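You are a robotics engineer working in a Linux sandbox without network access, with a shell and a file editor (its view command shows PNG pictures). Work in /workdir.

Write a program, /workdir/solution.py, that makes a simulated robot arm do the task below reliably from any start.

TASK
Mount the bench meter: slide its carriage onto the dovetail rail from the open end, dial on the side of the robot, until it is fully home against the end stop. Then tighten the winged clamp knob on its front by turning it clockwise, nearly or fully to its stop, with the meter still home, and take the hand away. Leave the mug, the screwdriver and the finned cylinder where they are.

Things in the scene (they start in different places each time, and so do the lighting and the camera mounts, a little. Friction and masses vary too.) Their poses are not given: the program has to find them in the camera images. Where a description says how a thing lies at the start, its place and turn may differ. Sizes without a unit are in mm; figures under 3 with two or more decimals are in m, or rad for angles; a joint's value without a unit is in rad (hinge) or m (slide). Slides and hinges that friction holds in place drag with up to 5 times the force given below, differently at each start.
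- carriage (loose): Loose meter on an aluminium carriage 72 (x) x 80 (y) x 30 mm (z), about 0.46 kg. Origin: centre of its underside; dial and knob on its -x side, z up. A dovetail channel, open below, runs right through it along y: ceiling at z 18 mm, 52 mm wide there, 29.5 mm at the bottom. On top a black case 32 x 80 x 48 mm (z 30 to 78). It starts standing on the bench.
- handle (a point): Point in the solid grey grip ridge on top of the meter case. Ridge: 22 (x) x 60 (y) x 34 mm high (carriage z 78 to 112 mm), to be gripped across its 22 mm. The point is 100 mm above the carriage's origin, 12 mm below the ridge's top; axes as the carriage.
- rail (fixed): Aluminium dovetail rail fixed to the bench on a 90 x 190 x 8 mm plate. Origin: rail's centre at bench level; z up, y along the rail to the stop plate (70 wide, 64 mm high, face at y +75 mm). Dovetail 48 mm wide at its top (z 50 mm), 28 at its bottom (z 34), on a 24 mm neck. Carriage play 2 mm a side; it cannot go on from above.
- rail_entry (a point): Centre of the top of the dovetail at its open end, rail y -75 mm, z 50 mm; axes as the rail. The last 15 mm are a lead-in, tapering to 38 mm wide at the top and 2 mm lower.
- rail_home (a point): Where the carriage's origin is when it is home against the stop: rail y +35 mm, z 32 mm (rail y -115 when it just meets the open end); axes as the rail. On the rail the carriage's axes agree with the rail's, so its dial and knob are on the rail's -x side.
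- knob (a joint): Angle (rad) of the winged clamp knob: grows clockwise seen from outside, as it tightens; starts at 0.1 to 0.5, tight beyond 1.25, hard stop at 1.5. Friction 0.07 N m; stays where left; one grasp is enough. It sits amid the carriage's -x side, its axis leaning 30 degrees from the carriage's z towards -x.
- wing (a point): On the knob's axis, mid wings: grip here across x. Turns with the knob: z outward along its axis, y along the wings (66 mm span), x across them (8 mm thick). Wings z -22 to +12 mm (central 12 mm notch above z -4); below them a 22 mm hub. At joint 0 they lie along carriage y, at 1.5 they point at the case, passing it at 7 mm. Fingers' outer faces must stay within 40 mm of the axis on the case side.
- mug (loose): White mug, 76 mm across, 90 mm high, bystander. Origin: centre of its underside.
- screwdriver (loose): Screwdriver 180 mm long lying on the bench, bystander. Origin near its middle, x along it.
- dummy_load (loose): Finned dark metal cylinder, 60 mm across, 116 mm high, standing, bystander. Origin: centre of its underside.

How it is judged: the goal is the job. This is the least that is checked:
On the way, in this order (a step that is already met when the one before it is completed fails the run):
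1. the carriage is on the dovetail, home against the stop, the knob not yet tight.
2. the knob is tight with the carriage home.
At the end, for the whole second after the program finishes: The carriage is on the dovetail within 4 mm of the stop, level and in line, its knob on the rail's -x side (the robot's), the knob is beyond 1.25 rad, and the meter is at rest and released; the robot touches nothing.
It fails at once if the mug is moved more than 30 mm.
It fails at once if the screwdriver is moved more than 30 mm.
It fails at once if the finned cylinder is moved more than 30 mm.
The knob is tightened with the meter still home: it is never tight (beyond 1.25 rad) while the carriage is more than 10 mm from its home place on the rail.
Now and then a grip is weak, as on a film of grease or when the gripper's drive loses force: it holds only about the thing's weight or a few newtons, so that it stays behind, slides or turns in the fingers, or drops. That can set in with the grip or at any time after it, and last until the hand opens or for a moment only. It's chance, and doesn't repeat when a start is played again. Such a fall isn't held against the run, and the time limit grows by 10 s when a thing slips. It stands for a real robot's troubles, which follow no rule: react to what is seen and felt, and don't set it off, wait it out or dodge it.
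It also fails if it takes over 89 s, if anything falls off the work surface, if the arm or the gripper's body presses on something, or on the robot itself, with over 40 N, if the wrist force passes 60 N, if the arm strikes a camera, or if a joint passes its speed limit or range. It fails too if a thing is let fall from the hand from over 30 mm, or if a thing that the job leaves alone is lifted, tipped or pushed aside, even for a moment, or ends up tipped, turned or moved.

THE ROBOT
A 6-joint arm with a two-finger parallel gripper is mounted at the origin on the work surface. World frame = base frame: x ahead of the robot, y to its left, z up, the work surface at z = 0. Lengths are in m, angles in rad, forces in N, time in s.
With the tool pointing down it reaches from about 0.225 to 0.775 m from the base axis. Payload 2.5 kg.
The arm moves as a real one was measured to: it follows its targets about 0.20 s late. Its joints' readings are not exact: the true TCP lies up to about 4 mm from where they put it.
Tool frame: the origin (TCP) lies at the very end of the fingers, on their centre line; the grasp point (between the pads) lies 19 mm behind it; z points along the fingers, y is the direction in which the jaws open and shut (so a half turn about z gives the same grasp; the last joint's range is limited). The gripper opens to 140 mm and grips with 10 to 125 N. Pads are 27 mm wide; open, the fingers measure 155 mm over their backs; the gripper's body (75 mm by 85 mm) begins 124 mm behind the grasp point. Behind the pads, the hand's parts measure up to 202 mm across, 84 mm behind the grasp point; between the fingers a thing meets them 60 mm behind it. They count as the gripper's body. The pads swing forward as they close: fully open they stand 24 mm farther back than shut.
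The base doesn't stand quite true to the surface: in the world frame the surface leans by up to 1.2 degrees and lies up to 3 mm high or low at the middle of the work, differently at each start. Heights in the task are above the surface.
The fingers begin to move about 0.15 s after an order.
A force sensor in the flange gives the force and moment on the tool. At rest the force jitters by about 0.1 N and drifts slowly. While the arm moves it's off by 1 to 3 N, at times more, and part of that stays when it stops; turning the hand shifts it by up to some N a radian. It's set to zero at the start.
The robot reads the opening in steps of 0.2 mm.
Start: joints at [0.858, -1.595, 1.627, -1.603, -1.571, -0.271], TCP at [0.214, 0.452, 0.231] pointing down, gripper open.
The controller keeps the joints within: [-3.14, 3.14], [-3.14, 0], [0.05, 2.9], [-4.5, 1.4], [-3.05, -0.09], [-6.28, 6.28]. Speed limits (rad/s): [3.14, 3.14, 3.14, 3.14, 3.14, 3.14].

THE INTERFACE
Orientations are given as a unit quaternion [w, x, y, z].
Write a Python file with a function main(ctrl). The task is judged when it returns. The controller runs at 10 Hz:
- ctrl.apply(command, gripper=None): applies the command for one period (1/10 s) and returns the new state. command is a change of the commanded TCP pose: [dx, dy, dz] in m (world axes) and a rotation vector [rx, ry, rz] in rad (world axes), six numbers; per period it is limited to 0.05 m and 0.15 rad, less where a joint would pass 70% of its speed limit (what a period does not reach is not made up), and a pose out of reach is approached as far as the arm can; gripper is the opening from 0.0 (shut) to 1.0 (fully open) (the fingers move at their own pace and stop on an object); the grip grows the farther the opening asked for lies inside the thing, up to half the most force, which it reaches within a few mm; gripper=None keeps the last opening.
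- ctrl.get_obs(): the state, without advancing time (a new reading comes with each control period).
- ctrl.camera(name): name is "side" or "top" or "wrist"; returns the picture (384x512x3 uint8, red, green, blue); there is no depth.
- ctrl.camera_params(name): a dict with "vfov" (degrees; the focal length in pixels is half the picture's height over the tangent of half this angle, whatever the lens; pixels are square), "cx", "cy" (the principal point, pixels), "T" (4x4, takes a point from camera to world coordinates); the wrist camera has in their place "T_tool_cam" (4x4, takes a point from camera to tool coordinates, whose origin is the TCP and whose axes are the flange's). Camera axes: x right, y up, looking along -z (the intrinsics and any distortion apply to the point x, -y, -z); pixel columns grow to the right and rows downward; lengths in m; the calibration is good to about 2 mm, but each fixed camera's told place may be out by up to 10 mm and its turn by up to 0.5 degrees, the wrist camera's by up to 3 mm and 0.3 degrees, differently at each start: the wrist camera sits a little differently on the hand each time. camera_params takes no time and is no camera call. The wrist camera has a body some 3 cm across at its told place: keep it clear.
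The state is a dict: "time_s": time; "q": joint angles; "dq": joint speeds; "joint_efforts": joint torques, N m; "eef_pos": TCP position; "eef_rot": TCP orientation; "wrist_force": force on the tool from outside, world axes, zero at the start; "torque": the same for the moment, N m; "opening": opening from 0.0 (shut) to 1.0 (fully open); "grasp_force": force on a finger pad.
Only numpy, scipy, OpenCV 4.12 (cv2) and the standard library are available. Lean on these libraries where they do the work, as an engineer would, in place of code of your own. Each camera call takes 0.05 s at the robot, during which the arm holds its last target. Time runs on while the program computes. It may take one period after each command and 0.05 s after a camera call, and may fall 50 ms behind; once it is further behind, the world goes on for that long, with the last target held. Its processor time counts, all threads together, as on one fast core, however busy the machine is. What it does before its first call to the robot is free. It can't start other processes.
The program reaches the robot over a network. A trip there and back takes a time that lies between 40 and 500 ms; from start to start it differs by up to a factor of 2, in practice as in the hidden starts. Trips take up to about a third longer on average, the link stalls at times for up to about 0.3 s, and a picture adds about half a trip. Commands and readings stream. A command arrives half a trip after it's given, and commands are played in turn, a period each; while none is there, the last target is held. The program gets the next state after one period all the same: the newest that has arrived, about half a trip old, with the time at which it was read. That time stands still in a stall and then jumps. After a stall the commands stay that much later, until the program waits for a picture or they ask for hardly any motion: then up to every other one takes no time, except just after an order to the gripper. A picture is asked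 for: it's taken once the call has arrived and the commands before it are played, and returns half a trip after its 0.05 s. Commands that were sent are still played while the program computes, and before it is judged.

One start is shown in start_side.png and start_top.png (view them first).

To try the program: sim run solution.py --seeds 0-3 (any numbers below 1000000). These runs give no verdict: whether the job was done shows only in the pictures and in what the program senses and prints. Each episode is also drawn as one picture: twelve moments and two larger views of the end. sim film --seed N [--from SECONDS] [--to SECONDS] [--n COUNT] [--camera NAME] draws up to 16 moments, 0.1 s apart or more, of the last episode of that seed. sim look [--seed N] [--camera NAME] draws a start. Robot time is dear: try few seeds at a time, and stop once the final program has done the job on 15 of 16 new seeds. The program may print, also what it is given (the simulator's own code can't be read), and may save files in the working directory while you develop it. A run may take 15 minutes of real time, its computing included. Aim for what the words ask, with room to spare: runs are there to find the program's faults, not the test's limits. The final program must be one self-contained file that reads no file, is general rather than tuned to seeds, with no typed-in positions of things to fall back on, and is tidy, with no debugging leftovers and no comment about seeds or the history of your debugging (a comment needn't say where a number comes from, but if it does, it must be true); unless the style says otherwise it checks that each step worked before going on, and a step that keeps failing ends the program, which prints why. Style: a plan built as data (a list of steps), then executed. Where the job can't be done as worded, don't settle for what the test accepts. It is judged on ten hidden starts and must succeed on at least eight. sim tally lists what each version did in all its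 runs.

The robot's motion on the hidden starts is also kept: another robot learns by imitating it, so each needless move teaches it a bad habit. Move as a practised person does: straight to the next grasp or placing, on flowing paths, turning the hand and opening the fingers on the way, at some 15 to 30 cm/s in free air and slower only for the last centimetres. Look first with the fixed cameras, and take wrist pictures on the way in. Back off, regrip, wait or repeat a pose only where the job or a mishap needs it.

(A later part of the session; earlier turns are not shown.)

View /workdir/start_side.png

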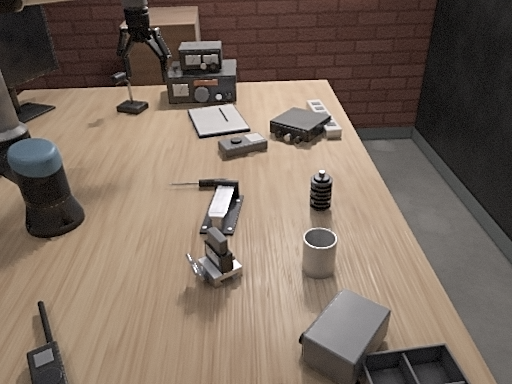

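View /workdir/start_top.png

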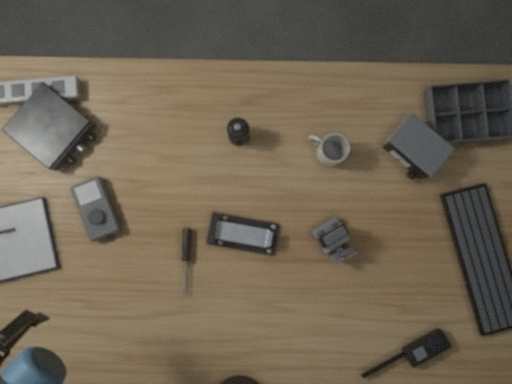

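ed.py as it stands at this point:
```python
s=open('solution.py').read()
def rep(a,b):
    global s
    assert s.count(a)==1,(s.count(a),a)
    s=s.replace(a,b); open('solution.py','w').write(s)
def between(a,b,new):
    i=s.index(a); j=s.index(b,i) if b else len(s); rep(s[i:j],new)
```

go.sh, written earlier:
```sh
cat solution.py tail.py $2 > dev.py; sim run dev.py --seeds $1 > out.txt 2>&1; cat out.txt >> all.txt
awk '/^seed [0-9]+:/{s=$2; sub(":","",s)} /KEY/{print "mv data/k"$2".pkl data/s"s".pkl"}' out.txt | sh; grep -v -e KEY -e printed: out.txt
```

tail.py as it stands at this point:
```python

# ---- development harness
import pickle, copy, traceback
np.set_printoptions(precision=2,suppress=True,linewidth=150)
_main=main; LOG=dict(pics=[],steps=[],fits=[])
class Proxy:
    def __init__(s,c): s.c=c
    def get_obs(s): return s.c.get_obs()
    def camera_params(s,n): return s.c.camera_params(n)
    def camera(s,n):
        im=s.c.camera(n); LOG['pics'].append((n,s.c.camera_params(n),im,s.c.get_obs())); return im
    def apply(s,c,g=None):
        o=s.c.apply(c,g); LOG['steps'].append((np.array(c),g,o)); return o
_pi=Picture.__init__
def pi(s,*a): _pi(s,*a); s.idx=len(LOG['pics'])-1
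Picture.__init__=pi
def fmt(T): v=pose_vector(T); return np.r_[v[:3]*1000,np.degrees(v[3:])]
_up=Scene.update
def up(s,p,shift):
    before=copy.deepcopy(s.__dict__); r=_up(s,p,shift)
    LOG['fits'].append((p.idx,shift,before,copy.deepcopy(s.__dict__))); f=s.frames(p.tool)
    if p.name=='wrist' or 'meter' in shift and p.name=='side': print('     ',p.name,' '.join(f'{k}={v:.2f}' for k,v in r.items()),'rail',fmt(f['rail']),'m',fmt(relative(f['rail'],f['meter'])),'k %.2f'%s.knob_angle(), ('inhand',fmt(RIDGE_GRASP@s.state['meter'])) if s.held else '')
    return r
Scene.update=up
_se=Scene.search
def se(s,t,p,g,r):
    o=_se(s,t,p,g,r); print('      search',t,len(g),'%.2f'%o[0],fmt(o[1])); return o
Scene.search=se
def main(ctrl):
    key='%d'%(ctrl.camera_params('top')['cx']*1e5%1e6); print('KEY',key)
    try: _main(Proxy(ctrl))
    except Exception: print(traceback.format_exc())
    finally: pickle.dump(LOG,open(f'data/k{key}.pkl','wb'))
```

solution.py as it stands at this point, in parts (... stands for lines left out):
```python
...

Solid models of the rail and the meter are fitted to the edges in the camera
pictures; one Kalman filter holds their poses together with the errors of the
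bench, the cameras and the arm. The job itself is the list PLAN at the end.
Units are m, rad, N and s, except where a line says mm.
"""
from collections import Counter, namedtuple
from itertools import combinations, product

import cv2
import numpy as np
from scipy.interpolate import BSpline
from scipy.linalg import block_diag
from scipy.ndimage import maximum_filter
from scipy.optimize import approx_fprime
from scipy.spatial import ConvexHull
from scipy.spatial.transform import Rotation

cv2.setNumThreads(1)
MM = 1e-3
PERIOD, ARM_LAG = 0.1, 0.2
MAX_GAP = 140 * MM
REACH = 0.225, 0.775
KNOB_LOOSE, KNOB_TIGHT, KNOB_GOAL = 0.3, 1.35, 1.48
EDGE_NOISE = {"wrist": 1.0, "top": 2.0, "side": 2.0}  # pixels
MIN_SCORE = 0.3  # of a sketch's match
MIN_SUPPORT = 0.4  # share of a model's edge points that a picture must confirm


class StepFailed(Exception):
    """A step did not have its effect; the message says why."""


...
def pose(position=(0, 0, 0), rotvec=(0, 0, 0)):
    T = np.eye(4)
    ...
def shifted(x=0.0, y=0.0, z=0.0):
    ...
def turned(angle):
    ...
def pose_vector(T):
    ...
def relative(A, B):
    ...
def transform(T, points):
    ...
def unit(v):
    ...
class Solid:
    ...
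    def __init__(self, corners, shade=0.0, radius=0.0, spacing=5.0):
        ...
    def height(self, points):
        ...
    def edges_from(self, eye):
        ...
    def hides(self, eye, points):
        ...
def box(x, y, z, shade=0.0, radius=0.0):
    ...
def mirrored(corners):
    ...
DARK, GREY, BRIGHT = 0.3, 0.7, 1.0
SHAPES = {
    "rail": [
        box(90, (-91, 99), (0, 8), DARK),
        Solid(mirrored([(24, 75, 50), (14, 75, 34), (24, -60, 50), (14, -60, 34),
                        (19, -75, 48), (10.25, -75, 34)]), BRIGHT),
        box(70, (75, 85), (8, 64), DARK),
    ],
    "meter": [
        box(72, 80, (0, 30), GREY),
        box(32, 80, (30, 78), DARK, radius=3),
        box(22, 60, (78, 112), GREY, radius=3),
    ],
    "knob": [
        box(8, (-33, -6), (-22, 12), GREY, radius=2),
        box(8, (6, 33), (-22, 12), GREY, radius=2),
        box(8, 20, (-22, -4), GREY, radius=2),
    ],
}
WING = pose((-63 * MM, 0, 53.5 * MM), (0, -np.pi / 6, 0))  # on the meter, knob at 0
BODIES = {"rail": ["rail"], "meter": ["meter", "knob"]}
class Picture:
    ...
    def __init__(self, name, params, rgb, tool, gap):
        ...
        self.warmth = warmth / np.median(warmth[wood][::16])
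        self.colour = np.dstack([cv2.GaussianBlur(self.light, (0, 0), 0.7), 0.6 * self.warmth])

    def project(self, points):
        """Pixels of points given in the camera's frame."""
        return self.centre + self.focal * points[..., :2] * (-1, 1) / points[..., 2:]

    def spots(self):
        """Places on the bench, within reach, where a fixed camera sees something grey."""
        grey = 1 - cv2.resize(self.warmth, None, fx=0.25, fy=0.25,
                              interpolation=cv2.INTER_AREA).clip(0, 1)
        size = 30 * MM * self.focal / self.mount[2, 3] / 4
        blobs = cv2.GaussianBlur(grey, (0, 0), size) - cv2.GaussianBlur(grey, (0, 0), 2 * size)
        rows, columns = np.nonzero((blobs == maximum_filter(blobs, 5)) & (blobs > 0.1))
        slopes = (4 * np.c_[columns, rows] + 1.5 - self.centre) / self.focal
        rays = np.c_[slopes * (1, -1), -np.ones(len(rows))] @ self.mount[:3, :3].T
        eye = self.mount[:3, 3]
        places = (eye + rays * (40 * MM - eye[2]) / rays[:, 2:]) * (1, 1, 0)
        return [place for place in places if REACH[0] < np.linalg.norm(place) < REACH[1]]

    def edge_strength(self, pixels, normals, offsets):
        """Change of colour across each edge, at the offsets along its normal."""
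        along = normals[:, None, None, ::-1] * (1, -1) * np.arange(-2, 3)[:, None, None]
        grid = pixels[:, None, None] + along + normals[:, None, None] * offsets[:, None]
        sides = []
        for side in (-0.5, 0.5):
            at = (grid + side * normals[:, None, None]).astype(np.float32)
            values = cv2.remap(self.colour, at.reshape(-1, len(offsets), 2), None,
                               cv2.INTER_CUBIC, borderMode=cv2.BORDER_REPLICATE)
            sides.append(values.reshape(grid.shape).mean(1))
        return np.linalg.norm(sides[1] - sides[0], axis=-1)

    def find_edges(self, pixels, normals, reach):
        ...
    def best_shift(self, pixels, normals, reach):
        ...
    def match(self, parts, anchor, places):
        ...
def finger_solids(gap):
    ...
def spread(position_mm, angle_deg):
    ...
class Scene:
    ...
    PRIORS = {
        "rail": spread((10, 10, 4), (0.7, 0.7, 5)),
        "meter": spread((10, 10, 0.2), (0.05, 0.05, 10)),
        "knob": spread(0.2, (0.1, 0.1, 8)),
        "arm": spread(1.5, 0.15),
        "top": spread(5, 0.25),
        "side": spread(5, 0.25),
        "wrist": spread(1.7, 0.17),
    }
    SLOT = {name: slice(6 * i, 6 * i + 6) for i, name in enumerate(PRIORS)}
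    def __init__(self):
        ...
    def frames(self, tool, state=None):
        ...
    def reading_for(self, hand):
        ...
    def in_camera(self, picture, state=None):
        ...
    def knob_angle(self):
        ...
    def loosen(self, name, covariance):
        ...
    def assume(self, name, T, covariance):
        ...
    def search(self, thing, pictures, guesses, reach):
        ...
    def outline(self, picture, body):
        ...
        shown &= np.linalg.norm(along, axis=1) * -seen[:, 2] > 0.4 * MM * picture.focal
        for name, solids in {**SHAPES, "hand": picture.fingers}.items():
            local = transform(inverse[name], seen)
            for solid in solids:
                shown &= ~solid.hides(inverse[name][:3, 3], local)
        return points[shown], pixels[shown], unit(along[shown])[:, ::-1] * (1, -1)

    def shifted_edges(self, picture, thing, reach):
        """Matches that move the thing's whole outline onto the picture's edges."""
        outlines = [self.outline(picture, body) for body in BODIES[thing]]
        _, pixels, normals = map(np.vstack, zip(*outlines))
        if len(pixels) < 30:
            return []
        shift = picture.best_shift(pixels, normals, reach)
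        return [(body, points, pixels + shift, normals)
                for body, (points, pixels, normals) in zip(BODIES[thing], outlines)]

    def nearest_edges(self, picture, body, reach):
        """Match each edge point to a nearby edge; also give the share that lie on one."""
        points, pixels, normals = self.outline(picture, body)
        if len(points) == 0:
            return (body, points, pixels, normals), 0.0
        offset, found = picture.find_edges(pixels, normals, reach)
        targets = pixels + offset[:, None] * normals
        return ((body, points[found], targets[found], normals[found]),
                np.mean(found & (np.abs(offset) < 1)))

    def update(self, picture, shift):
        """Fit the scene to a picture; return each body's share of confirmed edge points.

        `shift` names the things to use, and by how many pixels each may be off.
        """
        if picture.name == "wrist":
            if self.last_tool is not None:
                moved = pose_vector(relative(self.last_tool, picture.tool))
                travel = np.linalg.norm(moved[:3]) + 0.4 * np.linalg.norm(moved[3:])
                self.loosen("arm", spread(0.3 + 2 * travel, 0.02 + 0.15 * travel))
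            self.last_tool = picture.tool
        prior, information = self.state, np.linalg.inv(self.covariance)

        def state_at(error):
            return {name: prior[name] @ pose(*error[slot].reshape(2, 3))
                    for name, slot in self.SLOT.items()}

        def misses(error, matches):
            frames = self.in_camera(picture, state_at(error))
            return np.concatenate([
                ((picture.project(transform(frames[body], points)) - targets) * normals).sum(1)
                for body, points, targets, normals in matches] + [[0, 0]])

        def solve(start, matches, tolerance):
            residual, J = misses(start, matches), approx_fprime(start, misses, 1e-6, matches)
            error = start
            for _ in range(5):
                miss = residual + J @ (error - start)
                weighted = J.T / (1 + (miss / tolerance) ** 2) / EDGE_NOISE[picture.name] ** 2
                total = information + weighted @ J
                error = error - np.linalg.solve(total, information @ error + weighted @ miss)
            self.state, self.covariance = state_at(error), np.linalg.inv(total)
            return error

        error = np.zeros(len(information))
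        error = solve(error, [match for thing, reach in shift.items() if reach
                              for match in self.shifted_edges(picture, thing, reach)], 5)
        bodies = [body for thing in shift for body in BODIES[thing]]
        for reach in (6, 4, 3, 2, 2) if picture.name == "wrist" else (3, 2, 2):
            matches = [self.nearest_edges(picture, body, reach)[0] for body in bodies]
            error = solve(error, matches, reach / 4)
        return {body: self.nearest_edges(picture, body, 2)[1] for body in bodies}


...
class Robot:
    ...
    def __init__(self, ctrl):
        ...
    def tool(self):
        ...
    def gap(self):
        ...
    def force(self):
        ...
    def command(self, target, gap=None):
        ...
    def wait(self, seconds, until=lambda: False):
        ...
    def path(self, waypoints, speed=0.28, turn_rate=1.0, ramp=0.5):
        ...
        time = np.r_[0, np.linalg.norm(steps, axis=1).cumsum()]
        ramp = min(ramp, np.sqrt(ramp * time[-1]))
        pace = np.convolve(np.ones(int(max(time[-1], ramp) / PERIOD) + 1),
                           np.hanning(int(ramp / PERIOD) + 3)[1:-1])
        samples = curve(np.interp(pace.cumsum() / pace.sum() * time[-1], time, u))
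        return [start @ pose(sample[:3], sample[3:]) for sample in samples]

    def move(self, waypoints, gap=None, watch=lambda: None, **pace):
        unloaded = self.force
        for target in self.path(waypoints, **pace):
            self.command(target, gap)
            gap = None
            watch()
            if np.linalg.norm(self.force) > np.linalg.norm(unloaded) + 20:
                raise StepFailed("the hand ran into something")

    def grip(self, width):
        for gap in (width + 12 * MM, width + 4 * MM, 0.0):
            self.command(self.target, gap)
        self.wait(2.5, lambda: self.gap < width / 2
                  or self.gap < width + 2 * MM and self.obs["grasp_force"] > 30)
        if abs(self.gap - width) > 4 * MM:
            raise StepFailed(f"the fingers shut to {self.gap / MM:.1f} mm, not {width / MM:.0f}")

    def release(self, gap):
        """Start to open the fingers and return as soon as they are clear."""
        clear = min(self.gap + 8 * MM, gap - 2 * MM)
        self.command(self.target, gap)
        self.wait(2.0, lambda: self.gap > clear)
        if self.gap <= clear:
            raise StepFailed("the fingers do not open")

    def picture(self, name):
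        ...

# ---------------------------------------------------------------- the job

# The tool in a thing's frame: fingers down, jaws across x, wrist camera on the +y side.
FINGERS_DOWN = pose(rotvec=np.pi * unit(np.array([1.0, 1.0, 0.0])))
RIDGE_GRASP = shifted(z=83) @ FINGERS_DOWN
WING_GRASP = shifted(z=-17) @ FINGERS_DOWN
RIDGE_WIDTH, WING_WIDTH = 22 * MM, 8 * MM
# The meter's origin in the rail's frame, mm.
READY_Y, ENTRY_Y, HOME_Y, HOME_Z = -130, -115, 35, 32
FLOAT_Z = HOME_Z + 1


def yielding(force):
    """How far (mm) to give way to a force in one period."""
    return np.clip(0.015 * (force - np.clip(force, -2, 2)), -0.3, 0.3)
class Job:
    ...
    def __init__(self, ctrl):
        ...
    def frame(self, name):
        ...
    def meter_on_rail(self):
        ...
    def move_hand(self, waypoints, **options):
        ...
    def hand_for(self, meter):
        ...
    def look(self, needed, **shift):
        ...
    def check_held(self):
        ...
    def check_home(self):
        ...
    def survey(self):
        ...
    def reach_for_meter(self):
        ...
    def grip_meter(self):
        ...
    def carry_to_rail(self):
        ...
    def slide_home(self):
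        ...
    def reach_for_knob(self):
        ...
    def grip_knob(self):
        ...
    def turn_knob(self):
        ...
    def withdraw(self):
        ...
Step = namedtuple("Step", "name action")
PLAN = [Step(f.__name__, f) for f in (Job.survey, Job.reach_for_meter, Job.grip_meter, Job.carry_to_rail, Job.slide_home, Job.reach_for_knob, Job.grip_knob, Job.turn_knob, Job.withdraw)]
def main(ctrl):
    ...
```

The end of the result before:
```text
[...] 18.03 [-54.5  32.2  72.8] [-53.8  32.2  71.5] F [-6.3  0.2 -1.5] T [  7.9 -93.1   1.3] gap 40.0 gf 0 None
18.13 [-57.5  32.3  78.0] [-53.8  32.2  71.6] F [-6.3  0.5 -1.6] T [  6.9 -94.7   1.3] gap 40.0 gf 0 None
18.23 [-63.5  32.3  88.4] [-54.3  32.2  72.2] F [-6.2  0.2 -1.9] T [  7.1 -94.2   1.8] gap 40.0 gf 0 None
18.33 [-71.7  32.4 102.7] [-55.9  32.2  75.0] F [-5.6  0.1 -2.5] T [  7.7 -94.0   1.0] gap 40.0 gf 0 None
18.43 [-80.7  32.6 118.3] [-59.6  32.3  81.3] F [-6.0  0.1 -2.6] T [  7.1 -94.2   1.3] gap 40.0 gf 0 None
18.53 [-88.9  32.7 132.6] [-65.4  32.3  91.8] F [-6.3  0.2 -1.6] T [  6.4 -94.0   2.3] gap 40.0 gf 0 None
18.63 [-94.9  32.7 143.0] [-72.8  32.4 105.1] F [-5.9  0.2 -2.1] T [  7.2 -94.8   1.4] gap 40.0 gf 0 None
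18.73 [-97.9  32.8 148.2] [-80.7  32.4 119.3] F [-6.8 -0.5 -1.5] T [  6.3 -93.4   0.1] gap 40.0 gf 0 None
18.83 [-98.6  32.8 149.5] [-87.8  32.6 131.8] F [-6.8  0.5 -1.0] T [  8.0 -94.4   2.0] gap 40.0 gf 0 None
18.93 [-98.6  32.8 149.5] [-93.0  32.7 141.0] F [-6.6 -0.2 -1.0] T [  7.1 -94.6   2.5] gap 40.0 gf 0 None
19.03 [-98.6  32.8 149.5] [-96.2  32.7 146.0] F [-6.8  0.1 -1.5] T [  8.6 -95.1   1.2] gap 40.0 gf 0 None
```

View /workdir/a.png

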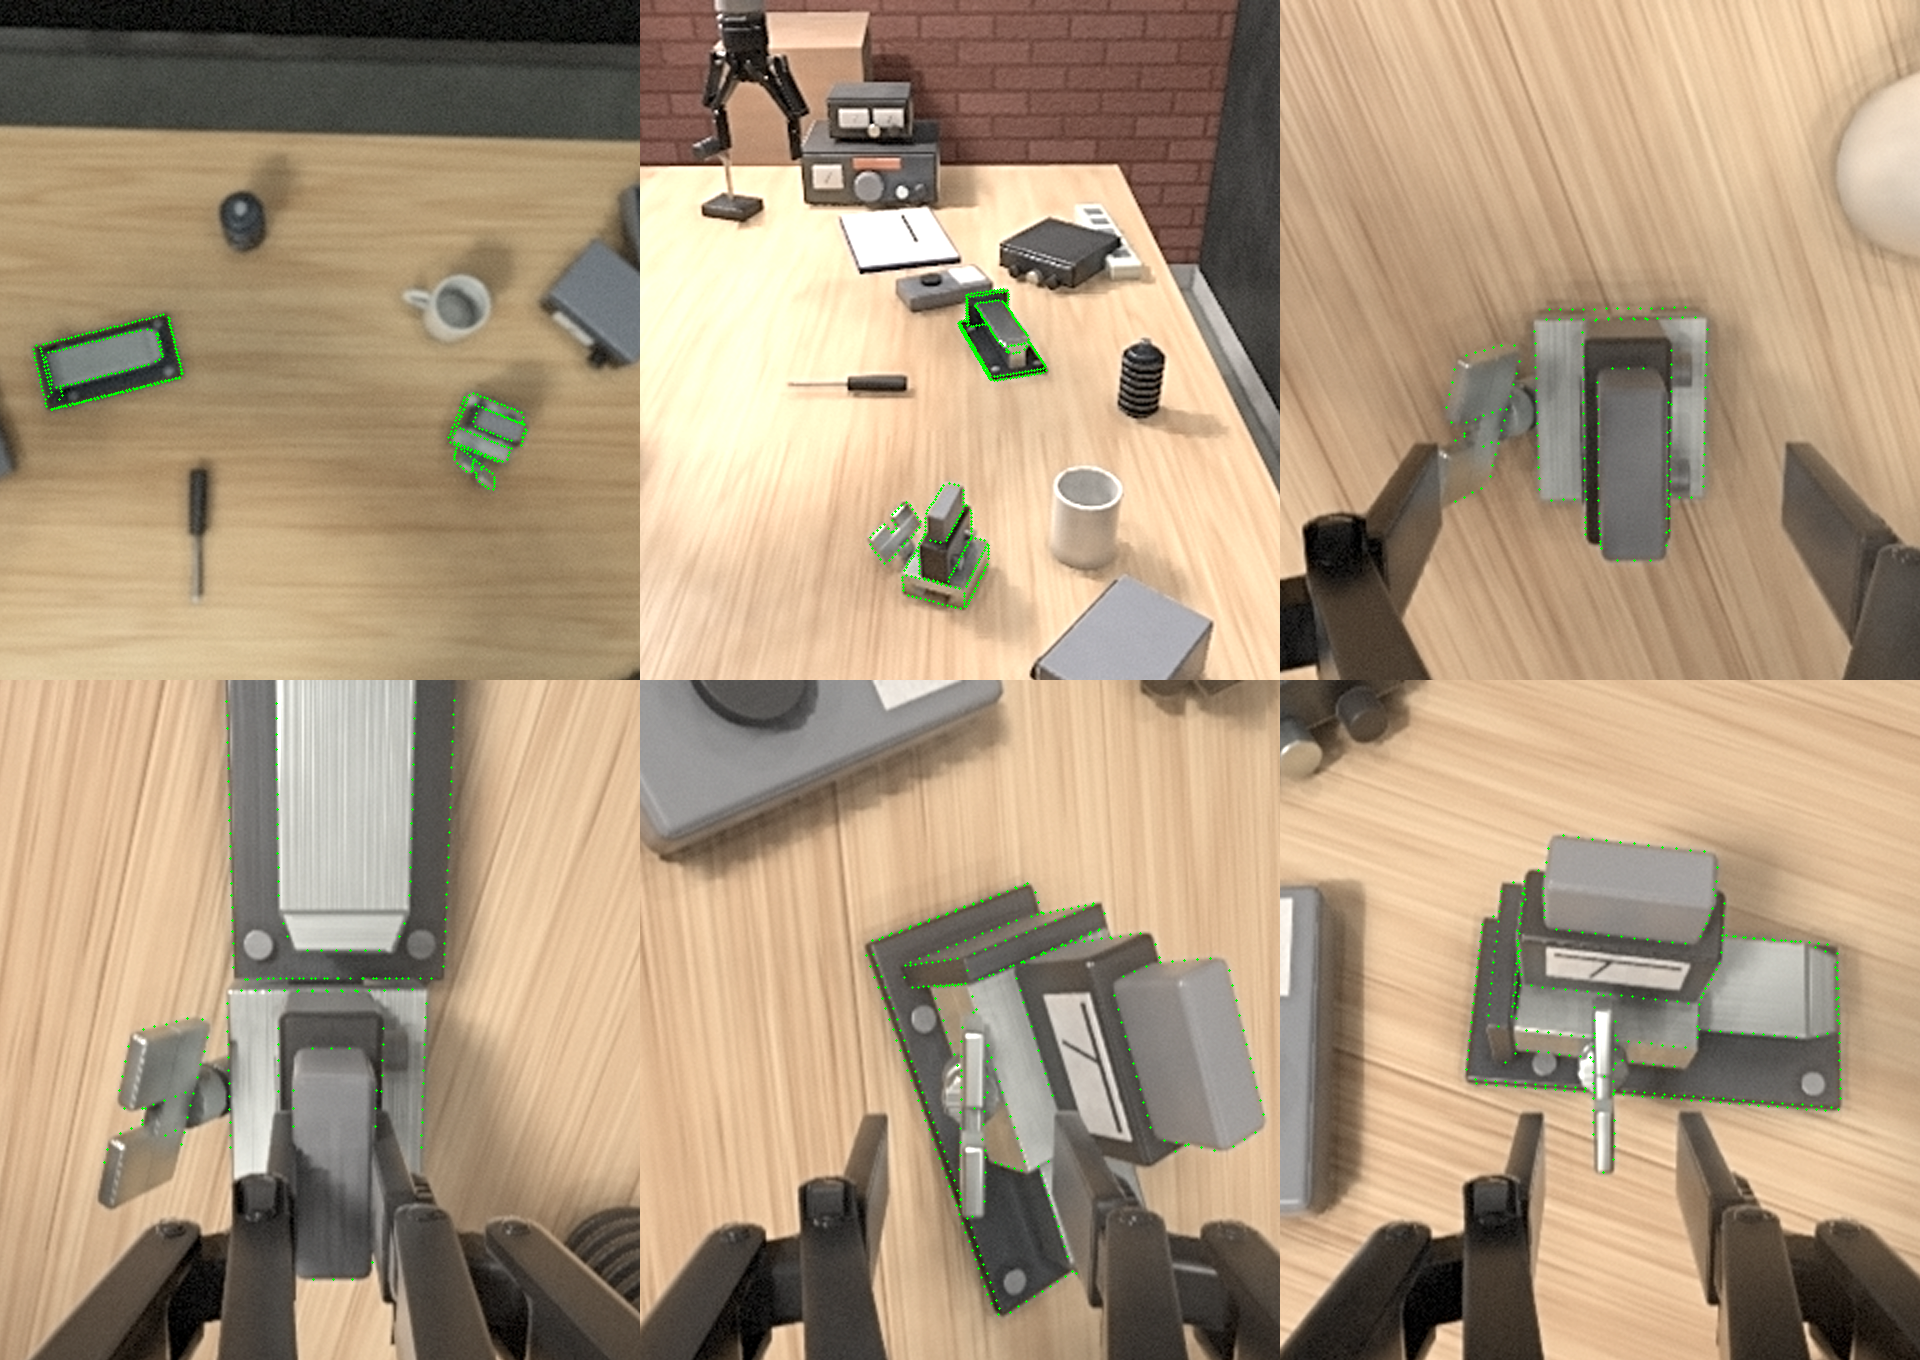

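```bash
cd /workdir; python3 - <<'E'
from ed import *
rep("from itertools","from copy import deepcopy\nfrom itertools")
rep("import ConvexHull","import ConvexHull, KDTree")
between("        slopes = (4 * np.c_","    def edge_strength",'''        places = self.on_bench(4 * np.c_[columns, rows] + 1.5, 40 * MM)
        return [place for place in places if REACH[0] < np.linalg.norm(place) < REACH[1]]

''')
rep("    def spots(self):",'''    def on_bench(self, pixels, height):
        """Places on the bench under what a fixed camera shows at that height."""
        slopes = (pixels - self.centre) / self.focal
        rays = np.c_[slopes * (1, -1), -np.ones(len(pixels))] @ self.mount[:3, :3].T
        eye = self.mount[:3, 3]
        return (eye + rays * (height - eye[2]) / rays[:, 2:]) * (1, 1, 0)

    def spots(self):''')
between("    def shifted_edges","    def nearest_edges",'''    def obstacles(self, top):
        """A tree of the bench's places that hold something other than rail and meter."""
        taken = np.uint8(cv2.GaussianBlur(top.warmth, (0, 0), 1.5) < 0.55)
        frames = self.in_camera(top)
        for body, solids in SHAPES.items():
            corners = transform(frames[body], np.vstack([solid.corners for solid in solids]))
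            hull = cv2.convexHull(top.project(corners).round().astype(np.int32))
            cv2.fillConvexPoly(taken, hull, 0)
            cv2.polylines(taken, [hull], True, 0, thickness=10)
        return KDTree(top.on_bench(np.argwhere(taken)[:, ::-1], 60 * MM)[:, :2])

    def shifted_edges(self, picture, body, reach):
        """Match the body's edge points by moving its whole outline onto the picture's edges."""
        points, pixels, normals = self.outline(picture, body)
        shift = picture.best_shift(pixels, normals, reach) if len(points) else 0
        return body, points, pixels + shift, normals

''')
rep("`shift` names the things","`shift` names the bodies")
between("        error = solve(error, [match for","\n\n# ------",'''        error = solve(error, [self.shifted_edges(picture, body, reach)
                              for body, reach in shift.items() if reach], 5)
        for reach in (6, 4, 3, 2, 2) if picture.name == "wrist" else (3, 2, 2):
            matches = [self.nearest_edges(picture, body, reach)[0] for body in shift]
            error = solve(error, matches, reach / 4)
        return {body: self.nearest_edges(picture, body, 2)[1] for body in shift}

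    def read_knob(self, picture):
        """Find the knob's angle anywhere in its range; return the share of confirmed edges."""
        def contrast(angle):
            self.state["knob"] = turned(-angle)
            _, pixels, normals = self.outline(picture, "knob")
            if len(pixels) == 0:
                return 0
            strength = picture.edge_strength(pixels, normals, np.array([-1, 0, 1]))
            return strength.max(1).clip(0, 0.2).mean()

        best = max(np.arange(0, 1.55, 0.05), key=contrast)
        self.assume("knob", turned(-best), spread(0.2, (0.1, 0.1, 3)))
        return self.update(picture, {"knob": 0})["knob"]
''')
between("    def move(self","    def release",'''    def guard(self, load, limit, reason):
        """Past the limit, take back the motion that the arm has yet to make, and fail."""
        if load > limit:
            ahead = self.target[:3, 3] - self.tool[:3, 3]
            back = min(np.linalg.norm(ahead) + 2 * MM, 30 * MM)
            self.command(pose(-back * unit(ahead)) @ self.target)
            raise StepFailed(reason)

    def move(self, waypoints, gap=None, watch=lambda: None, **pace):
        limit = np.linalg.norm(self.force) + 20
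        for target in self.path(waypoints, **pace):
            self.command(target, gap)
            gap = None
            watch()
            self.guard(np.linalg.norm(self.force), limit, "the hand ran into something")

    def press(self, direction, distance, force):
        """Creep up to `distance` along a direction; tell whether `force` resisted."""
        before = self.force
        step = CREEP * MM * PERIOD
        for _ in range(round(distance / step)):
            self.command(pose(step * direction) @ self.target)
            if (before - self.force) @ direction > force:
                return True
        return False

    def spans(self, width):
        return abs(self.gap + PAD_SQUEEZE - width) < 4 * MM

    def holds(self, width):
        return self.spans(width) and self.obs["grasp_force"] > 20

    def grip(self, width):
        for gap in (width + 12 * MM, width + 4 * MM, 0.0):
            self.command(self.target, gap)
        self.wait(1.5, lambda: self.holds(width))
        if not self.holds(width):
            raise StepFailed(f"no firm grip, the fingers stand {self.gap / MM:.0f} mm apart")

''')
rep("MAX_GAP = 140 * MM\n","MAX_GAP, PAD_SQUEEZE = 140 * MM, 2 * MM\nCREEP = 6  # mm/s, when feeling for a contact\n")
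between("READY_Y, ENTRY_Y",None,'''READY_Y, ENTRY_Y, BALANCE_Y, HOME_Y = -137, -115, -75, 35
HOME_Z, CARRY_Z = 32, 33


def yielding(force, dead_band):
    """How far (mm) to give way to a force in one period."""
    return np.clip(0.015 * (force - np.clip(force, -dead_band, dead_band)), -0.3, 0.3)


class Job:
    """The actions of the plan; each raises StepFailed unless it had its effect."""

    def __init__(self, ctrl):
        self.robot = Robot(ctrl)
        self.scene = Scene()
        self.obstacles = None

    # Helpers

    def frame(self, name):
        return self.scene.frames(self.robot.target)[name]

    def meter_place(self):
        """The meter's position (mm) and rotation vector in the rail's frame, as last sensed."""
        frames = self.scene.frames(self.robot.tool)
        vector = pose_vector(relative(frames["rail"], frames["meter"]))
        return vector[:3] / MM, vector[3:]

    def tool_for(self, meter):
        """The tool pose that puts the held meter at a pose in the rail's frame."""
        hand = self.frame("rail") @ meter @ np.linalg.inv(self.scene.state["meter"])
        return self.scene.reading_for(hand)

    def move_hand(self, waypoints, **options):
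        self.robot.move([self.scene.reading_for(T) for T in waypoints], **options)

    def move_meter(self, waypoints, **options):
        self.robot.move([self.tool_for(T) for T in waypoints], **options)

    def take_hold(self, grasp, width):
        self.move_hand([grasp @ shifted(z=-back) for back in (42, 28, 0)],
                       gap=width + 22 * MM, speed=0.13, ramp=0.3)
        self.robot.grip(width)

    def look(self, **shift):
        picture = self.robot.picture("wrist")
        for body, support in self.scene.update(picture, shift).items():
            if support < MIN_SUPPORT:
                raise StepFailed(f"the wrist camera does not see the {body} where expected")
        return picture

    def look_at_knob(self):
        self.scene.assume("meter", shifted(0, HOME_Y, HOME_Z),
                          spread((1.5, 10, 0.3), (0.3, 0.3, 2)))
        if self.scene.read_knob(self.look(meter=15, rail=8)) < MIN_SUPPORT:
            raise StepFailed("the wrist camera does not see the knob's wings")

    def clearance(self, route):
        """The least room between the carried meter, knob included, and other things."""
        path = self.robot.path([self.tool_for(T) for T in route])
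        frames = [self.scene.frames(tool) for tool in path]
        return min(self.obstacles.query([f[body][:2, 3] for f in frames])[0].min() - radius
                   for body, radius in (("meter", 54 * MM), ("knob", 36 * MM)))

    # Checks

    def meter_on_rail(self):
        (x, y, z), _ = self.meter_place()
        return abs(x) < 8 and y > ENTRY_Y + 20 and abs(z - HOME_Z) < 10

    def knob_tight(self):
        return self.scene.knob_angle() > KNOB_TIGHT

    def check_held(self):
        if not self.robot.holds(RIDGE_WIDTH):
            raise StepFailed("the grip on the meter is lost")

    def check_home(self):
        (_, y, _), turn = self.meter_place()
        if not self.meter_on_rail() or np.linalg.norm(turn) > 0.08:
            raise StepFailed("the meter does not sit on the rail")
        if HOME_Y - y > 2.8:
            raise StepFailed(f"the meter is {HOME_Y - y:.1f} mm from the stop")

    def check_tight(self):
        if not self.knob_tight():
            raise StepFailed(f"the knob is only at {self.scene.knob_angle():.2f} rad")

    # Actions

    def survey(self):
        scene = self.scene = Scene()
        top, side = self.robot.picture("top"), self.robot.picture("side")
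        spots = top.spots()
        # The rail's -x side faces the robot, which tells its two ends apart.
        guesses = [pose(spot) @ turned(np.arctan2(spot[1], spot[0]) + yaw)
                   for spot in spots for yaw in np.radians(range(-80, 81, 10))]
        score, rail = scene.search("rail", [top], guesses, 45 * MM)
        if score < MIN_SCORE:
            raise StepFailed("the fixed cameras do not show the rail")
        scene.state["rail"] = rail
        for picture in (top, side):
            scene.update(picture, {"rail": 7})

        guesses = [relative(rail, pose(spot) @ turned(yaw))
                   for spot in spots if np.linalg.norm(spot - rail[:3, 3]) > 90 * MM
                   for yaw in np.radians(range(0, 360, 15))]
        score, meter = scene.search("meter", [top, side], guesses, 36 * MM)
        if score < MIN_SCORE:
            raise StepFailed("the fixed cameras do not show the meter")
        scene.state["meter"] = meter
        for picture in (top, side):
            scene.update(picture, {"meter": 0, "knob": 0})

        # Leave the last millimetres to the wrist camera.
        scene.loosen("rail", spread((3, 3, 1), (0.3, 0.3, 1)))
        scene.loosen("meter", spread((4, 4, 0), (0, 0, 1)))
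        self.obstacles = scene.obstacles(top)

    def reach_for_meter(self):
        above = self.frame("meter") @ shifted(z=48) @ RIDGE_GRASP
        self.move_hand([shifted(z=50) @ above, above], gap=VIEWING_GAP)
        self.look(meter=22)

    def grip_meter(self):
        self.take_hold(self.frame("meter") @ RIDGE_GRASP, RIDGE_WIDTH)
        self.scene.held = True
        self.scene.assume("meter", np.linalg.inv(RIDGE_GRASP), spread((0.5, 3, 3), (2, 0.3, 0.3)))

    def carry_to_rail(self):
        """Carry the meter at the rail's height, bowing the route round anything in the way."""
        (x, y, _), turn = self.meter_place()
        start, end = np.array([x, y]), np.array([0, READY_Y])
        line_up = end - (0, min(25, abs(x) / 2))
        if y > READY_Y:
            set_off = np.array([x, line_up[1]])
        else:
            set_off = start + unit(line_up - start) * min(30, np.linalg.norm(line_up - start) / 3)
        across = unit(line_up - set_off)[::-1] * (1, -1)
        routes = []
        for bow in (0, -30, 30, -60, 60, -100, 100):
            places = start, set_off, (set_off + line_up) / 2 + bow * across, line_up, end
            routes.append([shifted(*place, CARRY_Z) @ pose(rotvec=share * turn)
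                           for place, share in zip(places, (1, 0.9, 0.4, 0, 0))])
        room = np.array([min(self.clearance(route), 25 * MM) for route in routes])
        route = routes[np.argmax(room > room.max() - 4 * MM)]
        self.move_meter(route, watch=self.check_held, speed=0.23)

        self.look(meter=12, rail=20)
        self.check_held()
        slip = pose_vector(RIDGE_GRASP @ self.scene.state["meter"])
        if abs(slip[2]) > 4 * MM or np.linalg.norm(slip[3:]) > 0.1:
            raise StepFailed("the meter has slipped in the fingers")

    def slide_home(self):
        """Slide along the rail, giving way to forces across it, until the stop is felt."""
        robot, axes = self.robot, self.frame("rail")[:3, :3]
        y = min(self.meter_place()[0][1] + 9, HOME_Y - 2)
        self.move_meter([shifted(0, y, CARRY_Z)], speed=0.05, turn_rate=0.4, ramp=0)
        unloaded, give = robot.force, np.zeros(3)
        while True:
            self.check_held()
            force = (robot.force - unloaded) @ axes
            if y > HOME_Y - 3 and force[1] < -5:
                break
            if y > HOME_Y + 8:
                raise StepFailed("the stop was not felt")
            robot.guard(np.linalg.norm(force * (0.5, 1, 0.5)), 14, "the meter jams on the rail")
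            give += yielding(force, 2) * (1, 0, 1)
            y += PERIOD * np.interp(y, [ENTRY_Y + 12, ENTRY_Y + 40, HOME_Y - 40, HOME_Y - 2],
                                    [35, 110, 110, CREEP])
            robot.command(self.tool_for(shifted(*give + (0, y, CARRY_Z))))
        self.let_go_of_meter()

    def let_go_of_meter(self):
        place, turn = self.meter_place()
        self.scene.held = False
        self.scene.assume("meter", pose(place * MM, turn), Scene.PRIORS["meter"])
        self.robot.release(50 * MM)

    def reach_for_knob(self):
        knob = self.frame("rail") @ shifted(0, HOME_Y, HOME_Z) @ WING @ self.scene.state["knob"]
        above = knob @ shifted(z=55) @ WING_GRASP
        self.move_hand([shifted(z=50) @ self.frame("hand"), above @ shifted(z=-50), above])
        self.look_at_knob()

    def grip_knob(self):
        self.take_hold(self.frame("knob") @ WING_GRASP, WING_WIDTH)

    def turn_knob(self):
        """Turn about the knob's axis, leaning towards the stop so that the meter stays home."""
        robot, to_stop = self.robot, self.frame("rail")[:3, 1]
        end = pose(1.5 * MM * to_stop) @ self.frame("meter") @ WING @ turned(-KNOB_GOAL)
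        unloaded, give = robot.force, np.zeros(3)
        for target in robot.path([self.scene.reading_for(end @ WING_GRASP)], turn_rate=0.9):
            give += yielding(robot.force - unloaded, 12)
            robot.command(shifted(*give) @ target)
            if not robot.spans(WING_WIDTH):
                raise StepFailed("the wings turn in the fingers")
            if abs(robot.obs["torque"] @ robot.tool[:3, 2]) > KNOB_STOP_TORQUE:
                break
        robot.wait(ARM_LAG)
        robot.press(to_stop, 6 * MM, 3)

    def withdraw(self):
        self.robot.release(45 * MM)
        hand = self.frame("hand")
        height = relative(self.frame("knob"), hand)[2, 3] / MM
        self.move_hand([hand @ shifted(z=height - 70)], speed=0.2)
        self.look_at_knob()

    # Recovery

    def set_meter_down(self):
        """Stand the meter, still between the fingers, on the bench clear of the rail."""
        (x, y, _), turn = self.meter_place()
        if y > READY_Y + 3 and abs(x) < 100:
            self.robot.move([pose((READY_Y - y) * MM * self.frame("rail")[:3, 1])
                             @ self.robot.tool], speed=0.06)
        self.scene.loosen("meter", spread((0, 10, 12), (8, 0, 0)))
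        seen = self.scene.update(self.robot.picture("wrist"), {"meter": 25, "knob": 0})
        if seen["meter"] > MIN_SUPPORT:
            (x, y, z), turn = self.meter_place()
            self.move_meter([shifted(x, y, min(z, 4)) @ turned(turn[2])], speed=0.05)
        if self.robot.spans(RIDGE_WIDTH):
            drop = 9 if seen["meter"] > MIN_SUPPORT else CARRY_Z
            self.robot.press(np.array([0, 0, -1]), drop * MM, 3)

    def find_meter_again(self):
        """Let go of the meter where that is safe, rise above it and see how it stands."""
        robot = self.robot
        borne = self.meter_on_rail() and self.meter_place()[0][1] > BALANCE_Y + 5
        if self.scene.held and robot.spans(RIDGE_WIDTH) and not borne:
            self.set_meter_down()
        self.let_go_of_meter()
        (x, y, _), (_, _, yaw) = self.meter_place()
        at_rail = abs(x) < 15 and y > ENTRY_Y
        level = shifted(x, y, HOME_Z if at_rail else 0) @ turned(yaw)
        above = self.frame("rail") @ level @ shifted(y=-15, z=60) @ RIDGE_GRASP
        rise = max(above[2, 3] - self.frame("hand")[2, 3], 0)
        self.move_hand([pose((0, 0, rise)) @ self.frame("hand"), above], gap=VIEWING_GAP, speed=0.2)

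        wrist, side = robot.picture("wrist"), robot.picture("side")
        standing = shifted(x, y) @ turned(yaw)
        for reach, yaws in ((75, range(-45, 46, 15)), (18, range(-15, 16, 5))):
            guesses = [standing @ turned(angle) for angle in np.radians(yaws)]
            _, standing = self.scene.search("meter", [wrist, side], guesses, reach * MM)
        guesses = [standing]
        if at_rail:
            guesses += [shifted(0, along, HOME_Z) for along in range(BALANCE_Y, HOME_Y + 1, 22)
                        if -70 < along - y < 25]
        if at_rail and y < BALANCE_Y + 70:
            guesses += [shifted(0, nose, HOME_Z) @ pose(rotvec=(droop, 0, 0)) @ shifted(y=-40)
                        for nose, droop in ((-45, 0.12), (-55, 0.25), (-65, 0.4))]
        fits = []
        for guess in guesses:
            scene = deepcopy(self.scene)
            scene.assume("meter", guess, spread((12, 12, 3), (4, 2, 6)))
            fits.append((scene.update(wrist, {"meter": 25, "knob": 0})["meter"], scene))
        support, scene = max(fits, key=lambda fit: fit[0])
        if support < MIN_SUPPORT:
            raise StepFailed("the meter is not upright anywhere near where it was last felt")
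        self.scene = scene


# ---------------------------------------------------------------- the plan

# When a step fails, its `recovery` runs and the plan goes on from the action `resume`.
Step = namedtuple("Step", "name action recovery resume skip_if", defaults=[None])
REGRIP_METER = Job.find_meter_again, Job.grip_meter
REGRIP_KNOB = Job.withdraw, Job.check_home

PLAN = [
    Step("find the rail and the meter", Job.survey, None, Job.survey),
    Step("reach for the meter", Job.reach_for_meter, *REGRIP_METER),
    Step("grip the ridge", Job.grip_meter, *REGRIP_METER),
    Step("carry it to the open end", Job.carry_to_rail, *REGRIP_METER, Job.meter_on_rail),
    Step("slide it home", Job.slide_home, *REGRIP_METER),
    Step("reach for the knob", Job.reach_for_knob, *REGRIP_METER),
    Step("check that the meter is home", Job.check_home, *REGRIP_METER),
    Step("grip the wings", Job.grip_knob, *REGRIP_KNOB, Job.knob_tight),
    Step("tighten the knob", Job.turn_knob, *REGRIP_KNOB, Job.knob_tight),
    Step("take the hand away", Job.withdraw, None, Job.withdraw),
    Step("check that the meter is still home", Job.check_home, *REGRIP_METER),
    Step("check that the knob is tight", Job.check_tight, None, Job.grip_knob),
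]
ATTEMPTS = 3


def execute(plan, job):
    """Run the steps in turn; raise StepFailed when one cannot be made to work."""
    failures, index = Counter(), 0
    while index < len(plan):
        step = plan[index]
        try:
            if not (step.skip_if and step.skip_if(job)):
                step.action(job)
            index += 1
        except StepFailed as failure:
            print(f"Could not {step.name}: {failure}.")
            failures[step.name] += 1
            if failures[step.name] == ATTEMPTS:
                raise
            if step.recovery:
                step.recovery(job)
            index = [other.action for other in plan].index(step.resume)


def main(ctrl):
    job = Job(ctrl)
    try:
        execute(PLAN, job)
    except StepFailed as failure:
        print(f"Giving up: {failure}.")
    else:
        print(f"Done: the meter is {HOME_Y - job.meter_place()[0][1]:.1f} mm from the stop, "
              f"the knob at {job.scene.knob_angle():.2f} rad.")
''')
rep("RIDGE_WIDTH, WING_WIDTH = 22 * MM, 8 * MM\n","RIDGE_WIDTH, WING_WIDTH = 22 * MM, 8 * MM\nVIEWING_GAP = 100 * MM\n")
rep("EDGE_NOISE = ","KNOB_STOP_TORQUE = 0.9  # N m, well above the knob's friction\nEDGE_NOISE = ")
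rep("MIN_SUPPORT = 0.4","MIN_SUPPORT = 0.5")
E
sed -i "s/if p.name=='wrist' or 'meter' in shift and p.name=='side': print('     ',p.name,/if p.name=='wrist' and list(shift)==['knob']: print('        knob %.2f k %.2f'%(r['knob'],s.knob_angle()))\n    elif p.name=='wrist' or 'meter' in shift and p.name=='side': print('%5.1f'%LOG['pics'][p.idx][3]['time_s'],p.name,/" tail.py
sh go.sh 1-4
```

```text
seed 1: ran (21.8 s, 1.6 s of it while the program computed)
  peaks (forces smoothed over 0.04 s; joint_speed as a share of its limit): {'wrist_N': 13.78, 'joint_speed': 0.39}
          search rail 170 1.00 [610.05 221.99   0.     0.     0.    16.88]
          search meter 192 0.59 [-216.38 -480.36    0.      0.      0.    -31.88]
      0.2 side meter=0.85 knob=0.95 rail [612.37 219.09  -3.31   0.19   0.15  15.13] m [-216.36 -479.01   -0.     -0.      0.    -35.8 ] k 0.32 
      5.1 wrist meter=0.94 rail [611.1  212.64  -1.81   0.05   0.58  15.47] m [-217.4  -481.57    0.      0.      0.    -35.17] k 0.32 
      9.1 wrist meter=0.87 rail=0.86 rail [616.02 211.28  -1.9   -0.01   0.58  15.59] m [  -6.33 -131.62   30.7     1.96   -0.06   -0.09] k 0.32 ('inhand', array([-0.15,  2.67, -1.29,  1.82, -0.1 ,  0.06]))
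     14.9 wrist meter=0.97 rail=0.97 rail [615.99 210.9   -1.45   0.04   0.62  15.65] m [-0.01 34.31 32.09 -0.03  0.21 -0.29] k 0.32 
            knob 0.70 k 0.31
     20.2 wrist meter=0.91 rail=0.83 rail [615.78 212.28  -0.98   0.1    0.61  15.67] m [ 0.52 34.34 32.08  0.09  0.23 -1.52] k 0.31 
            knob 0.68 k 1.41
    Done: the meter is 0.7 mm from the stop, the knob at 1.41 rad.
seed 2: ran (21.03 s, 1.82 s of it while the program computed)
  peaks (forces smoothed over 0.04 s; joint_speed as a share of its limit): {'wrist_N': 15.22, 'joint_speed': 0.29}
          search rail 170 1.01 [481.09   2.24   0.     0.     0.   -12.28]
          search meter 192 0.60 [ 111.33 -155.24    0.      0.      0.    -17.72]
      0.2 side meter=0.81 knob=0.84 rail [481.23   4.77  -0.14   0.12  -0.09 -13.96] m [ 109.89 -155.15    0.01    0.      0.    -16.34] k 0.25 
      5.1 wrist meter=0.95 rail [477.64   1.61  -2.9    0.37  -0.4  -14.16] m [ 108.61 -157.73    0.01    0.     -0.    -15.71] k 0.25 
      8.0 wrist meter=1.00 rail=0.94 rail [475.4   -0.62  -1.89   0.49  -0.29 -13.9 ] m [   0.96 -132.87   31.3     0.95   -0.     -0.31] k 0.25 ('inhand', array([ 0.06,  1.39,  0.07,  1.04,  0.04, -0.02]))
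     14.1 wrist meter=0.95 rail=0.97 rail [475.41  -0.77  -1.3    0.69  -0.36 -13.95] m [ 0.16 34.32 32.12  0.04  0.13 -0.08] k 0.25 
            knob 0.70 k 0.21
     19.6 wrist meter=0.88 rail=0.93 rail [475.98   1.32  -0.93   0.83  -0.38 -13.93] m [ 0.89 33.82 32.11  0.12  0.25 -0.78] k 0.21 
            knob 0.64 k 1.44
    Done: the meter is 1.2 mm from the stop, the knob at 1.44 rad.
seed 3: ran (20.6 s, 1.11 s of it while the program computed)
  peaks (forces smoothed over 0.04 s; joint_speed as a share of its limit): {'wrist_N': 10.89, 'joint_speed': 0.36}
          search rail 170 0.93 [604.26  29.29   0.     0.     0.     6.54]
          search meter 192 0.63 [-123.41 -215.3     0.      0.      0.    -21.54]
      0.3 side meter=0.91 knob=0.74 rail [608.73  31.87  -1.66  -0.15  -0.13   2.67] m [-124.26 -217.96    0.     -0.      0.    -28.04] k 0.36 
      4.5 wrist meter=0.95 rail [608.3   34.58  -3.4    0.15  -0.81   2.6 ] m [-125.16 -216.84    0.01    0.     -0.    -27.8 ] k 0.36 
      7.6 wrist meter=0.78 rail=0.89 rail [607.51  34.96  -1.83   0.36  -1.06   3.01] m [  -0.43 -136.67   29.99    0.8     0.43   -0.58] k 0.36 ('inhand', array([ 0.03,  0.79, -0.07,  0.97,  0.12, -0.13]))
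     13.6 wrist meter=0.79 rail=0.89 rail [607.41  34.66  -1.37   0.41  -1.03   3.09] m [-0.78 35.27 32.14 -0.05  0.22  0.  ] k 0.36 
            knob 0.76 k 0.40
     19.1 wrist meter=0.88 rail=0.91 rail [607.56  36.35  -0.91   0.5   -1.11   3.1 ] m [ 0.24 33.71 32.04  0.03  0.02 -1.73] k 0.40 
            knob 0.60 k 1.44
    Done: the meter is 1.3 mm from the stop, the knob at 1.44 rad.
seed 4: ran (24.42 s, 1.59 s of it while the program computed)
  peaks (forces smoothed over 0.04 s; joint_speed as a share of its limit): {'wrist_N': 18.8, 'joint_speed': 0.31}
          search rail 187 0.98 [547.59 105.7    0.     0.     0.   -16.45]
          search meter 216 0.55 [  60.13 -234.14    0.      0.      0.      1.45]
      0.3 side meter=0.87 knob=0.80 rail [547.53 106.18  -2.4   -0.07   0.25 -14.5 ] m [  60.69 -233.86    0.     -0.      0.      4.28] k 0.38 
      4.6 wrist meter=0.85 rail [549.12 101.98  -1.85  -0.18   0.41 -13.89] m [  61.87 -235.57    0.     -0.      0.      4.87] k 0.39 
    Could not grip the ridge: no firm grip, the fingers stand 26 mm apart.
          search meter 7 0.59 [  61.87 -238.57    0.      0.      0.      4.87]
          search meter 7 0.59 [  61.87 -238.57    0.      0.      0.      4.87]
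      8.6 wrist meter=0.87 knob=0.56 rail [549.31 102.18  -1.81  -0.2    0.41 -13.94] m [  61.6  -235.59    1.26   -0.03    0.27    4.85] k 0.43 
     11.7 wrist meter=0.87 rail=0.97 rail [551.09 103.32  -0.92  -0.1    0.45 -14.11] m [  -1.7  -138.68   30.5     0.24    0.15    0.15] k 0.43 ('inhand', array([-0.03,  0.43, -0.64,  0.3 ,  0.1 , -0.03]))
     17.7 wrist meter=0.91 rail=0.96 rail [551.02 102.51  -0.21  -0.12   0.54 -14.13] m [-0.86 34.62 32.08  0.01  0.39 -0.02] k 0.43 
            knob 0.72 k 0.44
     22.9 wrist meter=0.90 rail=0.84 rail [551.27 103.32   0.01  -0.06   0.51 -14.16] m [ 0.31 34.48 32.06  0.13  0.21 -1.21] k 0.44 
            knob 0.64 k 1.45
    Done: the meter is 0.7 mm from the stop, the knob at 1.45 rad.
seed 1 drawn, picture: /workdir/pics/film_8_1.png
seed 2 drawn, picture: /workdir/pics/film_8_2.png
seed 3 drawn, picture: /workdir/pics/film_8_3.png
seed 4 drawn, picture: /workdir/pics/film_8_4.png
4 run
mv: cannot stat 'data/k907130.pkl': No such file or directory
mv: cannot stat 'data/k907130.pkl': No such file or directory
mv: cannot stat 'data/k907130.pkl': No such file or directory
```

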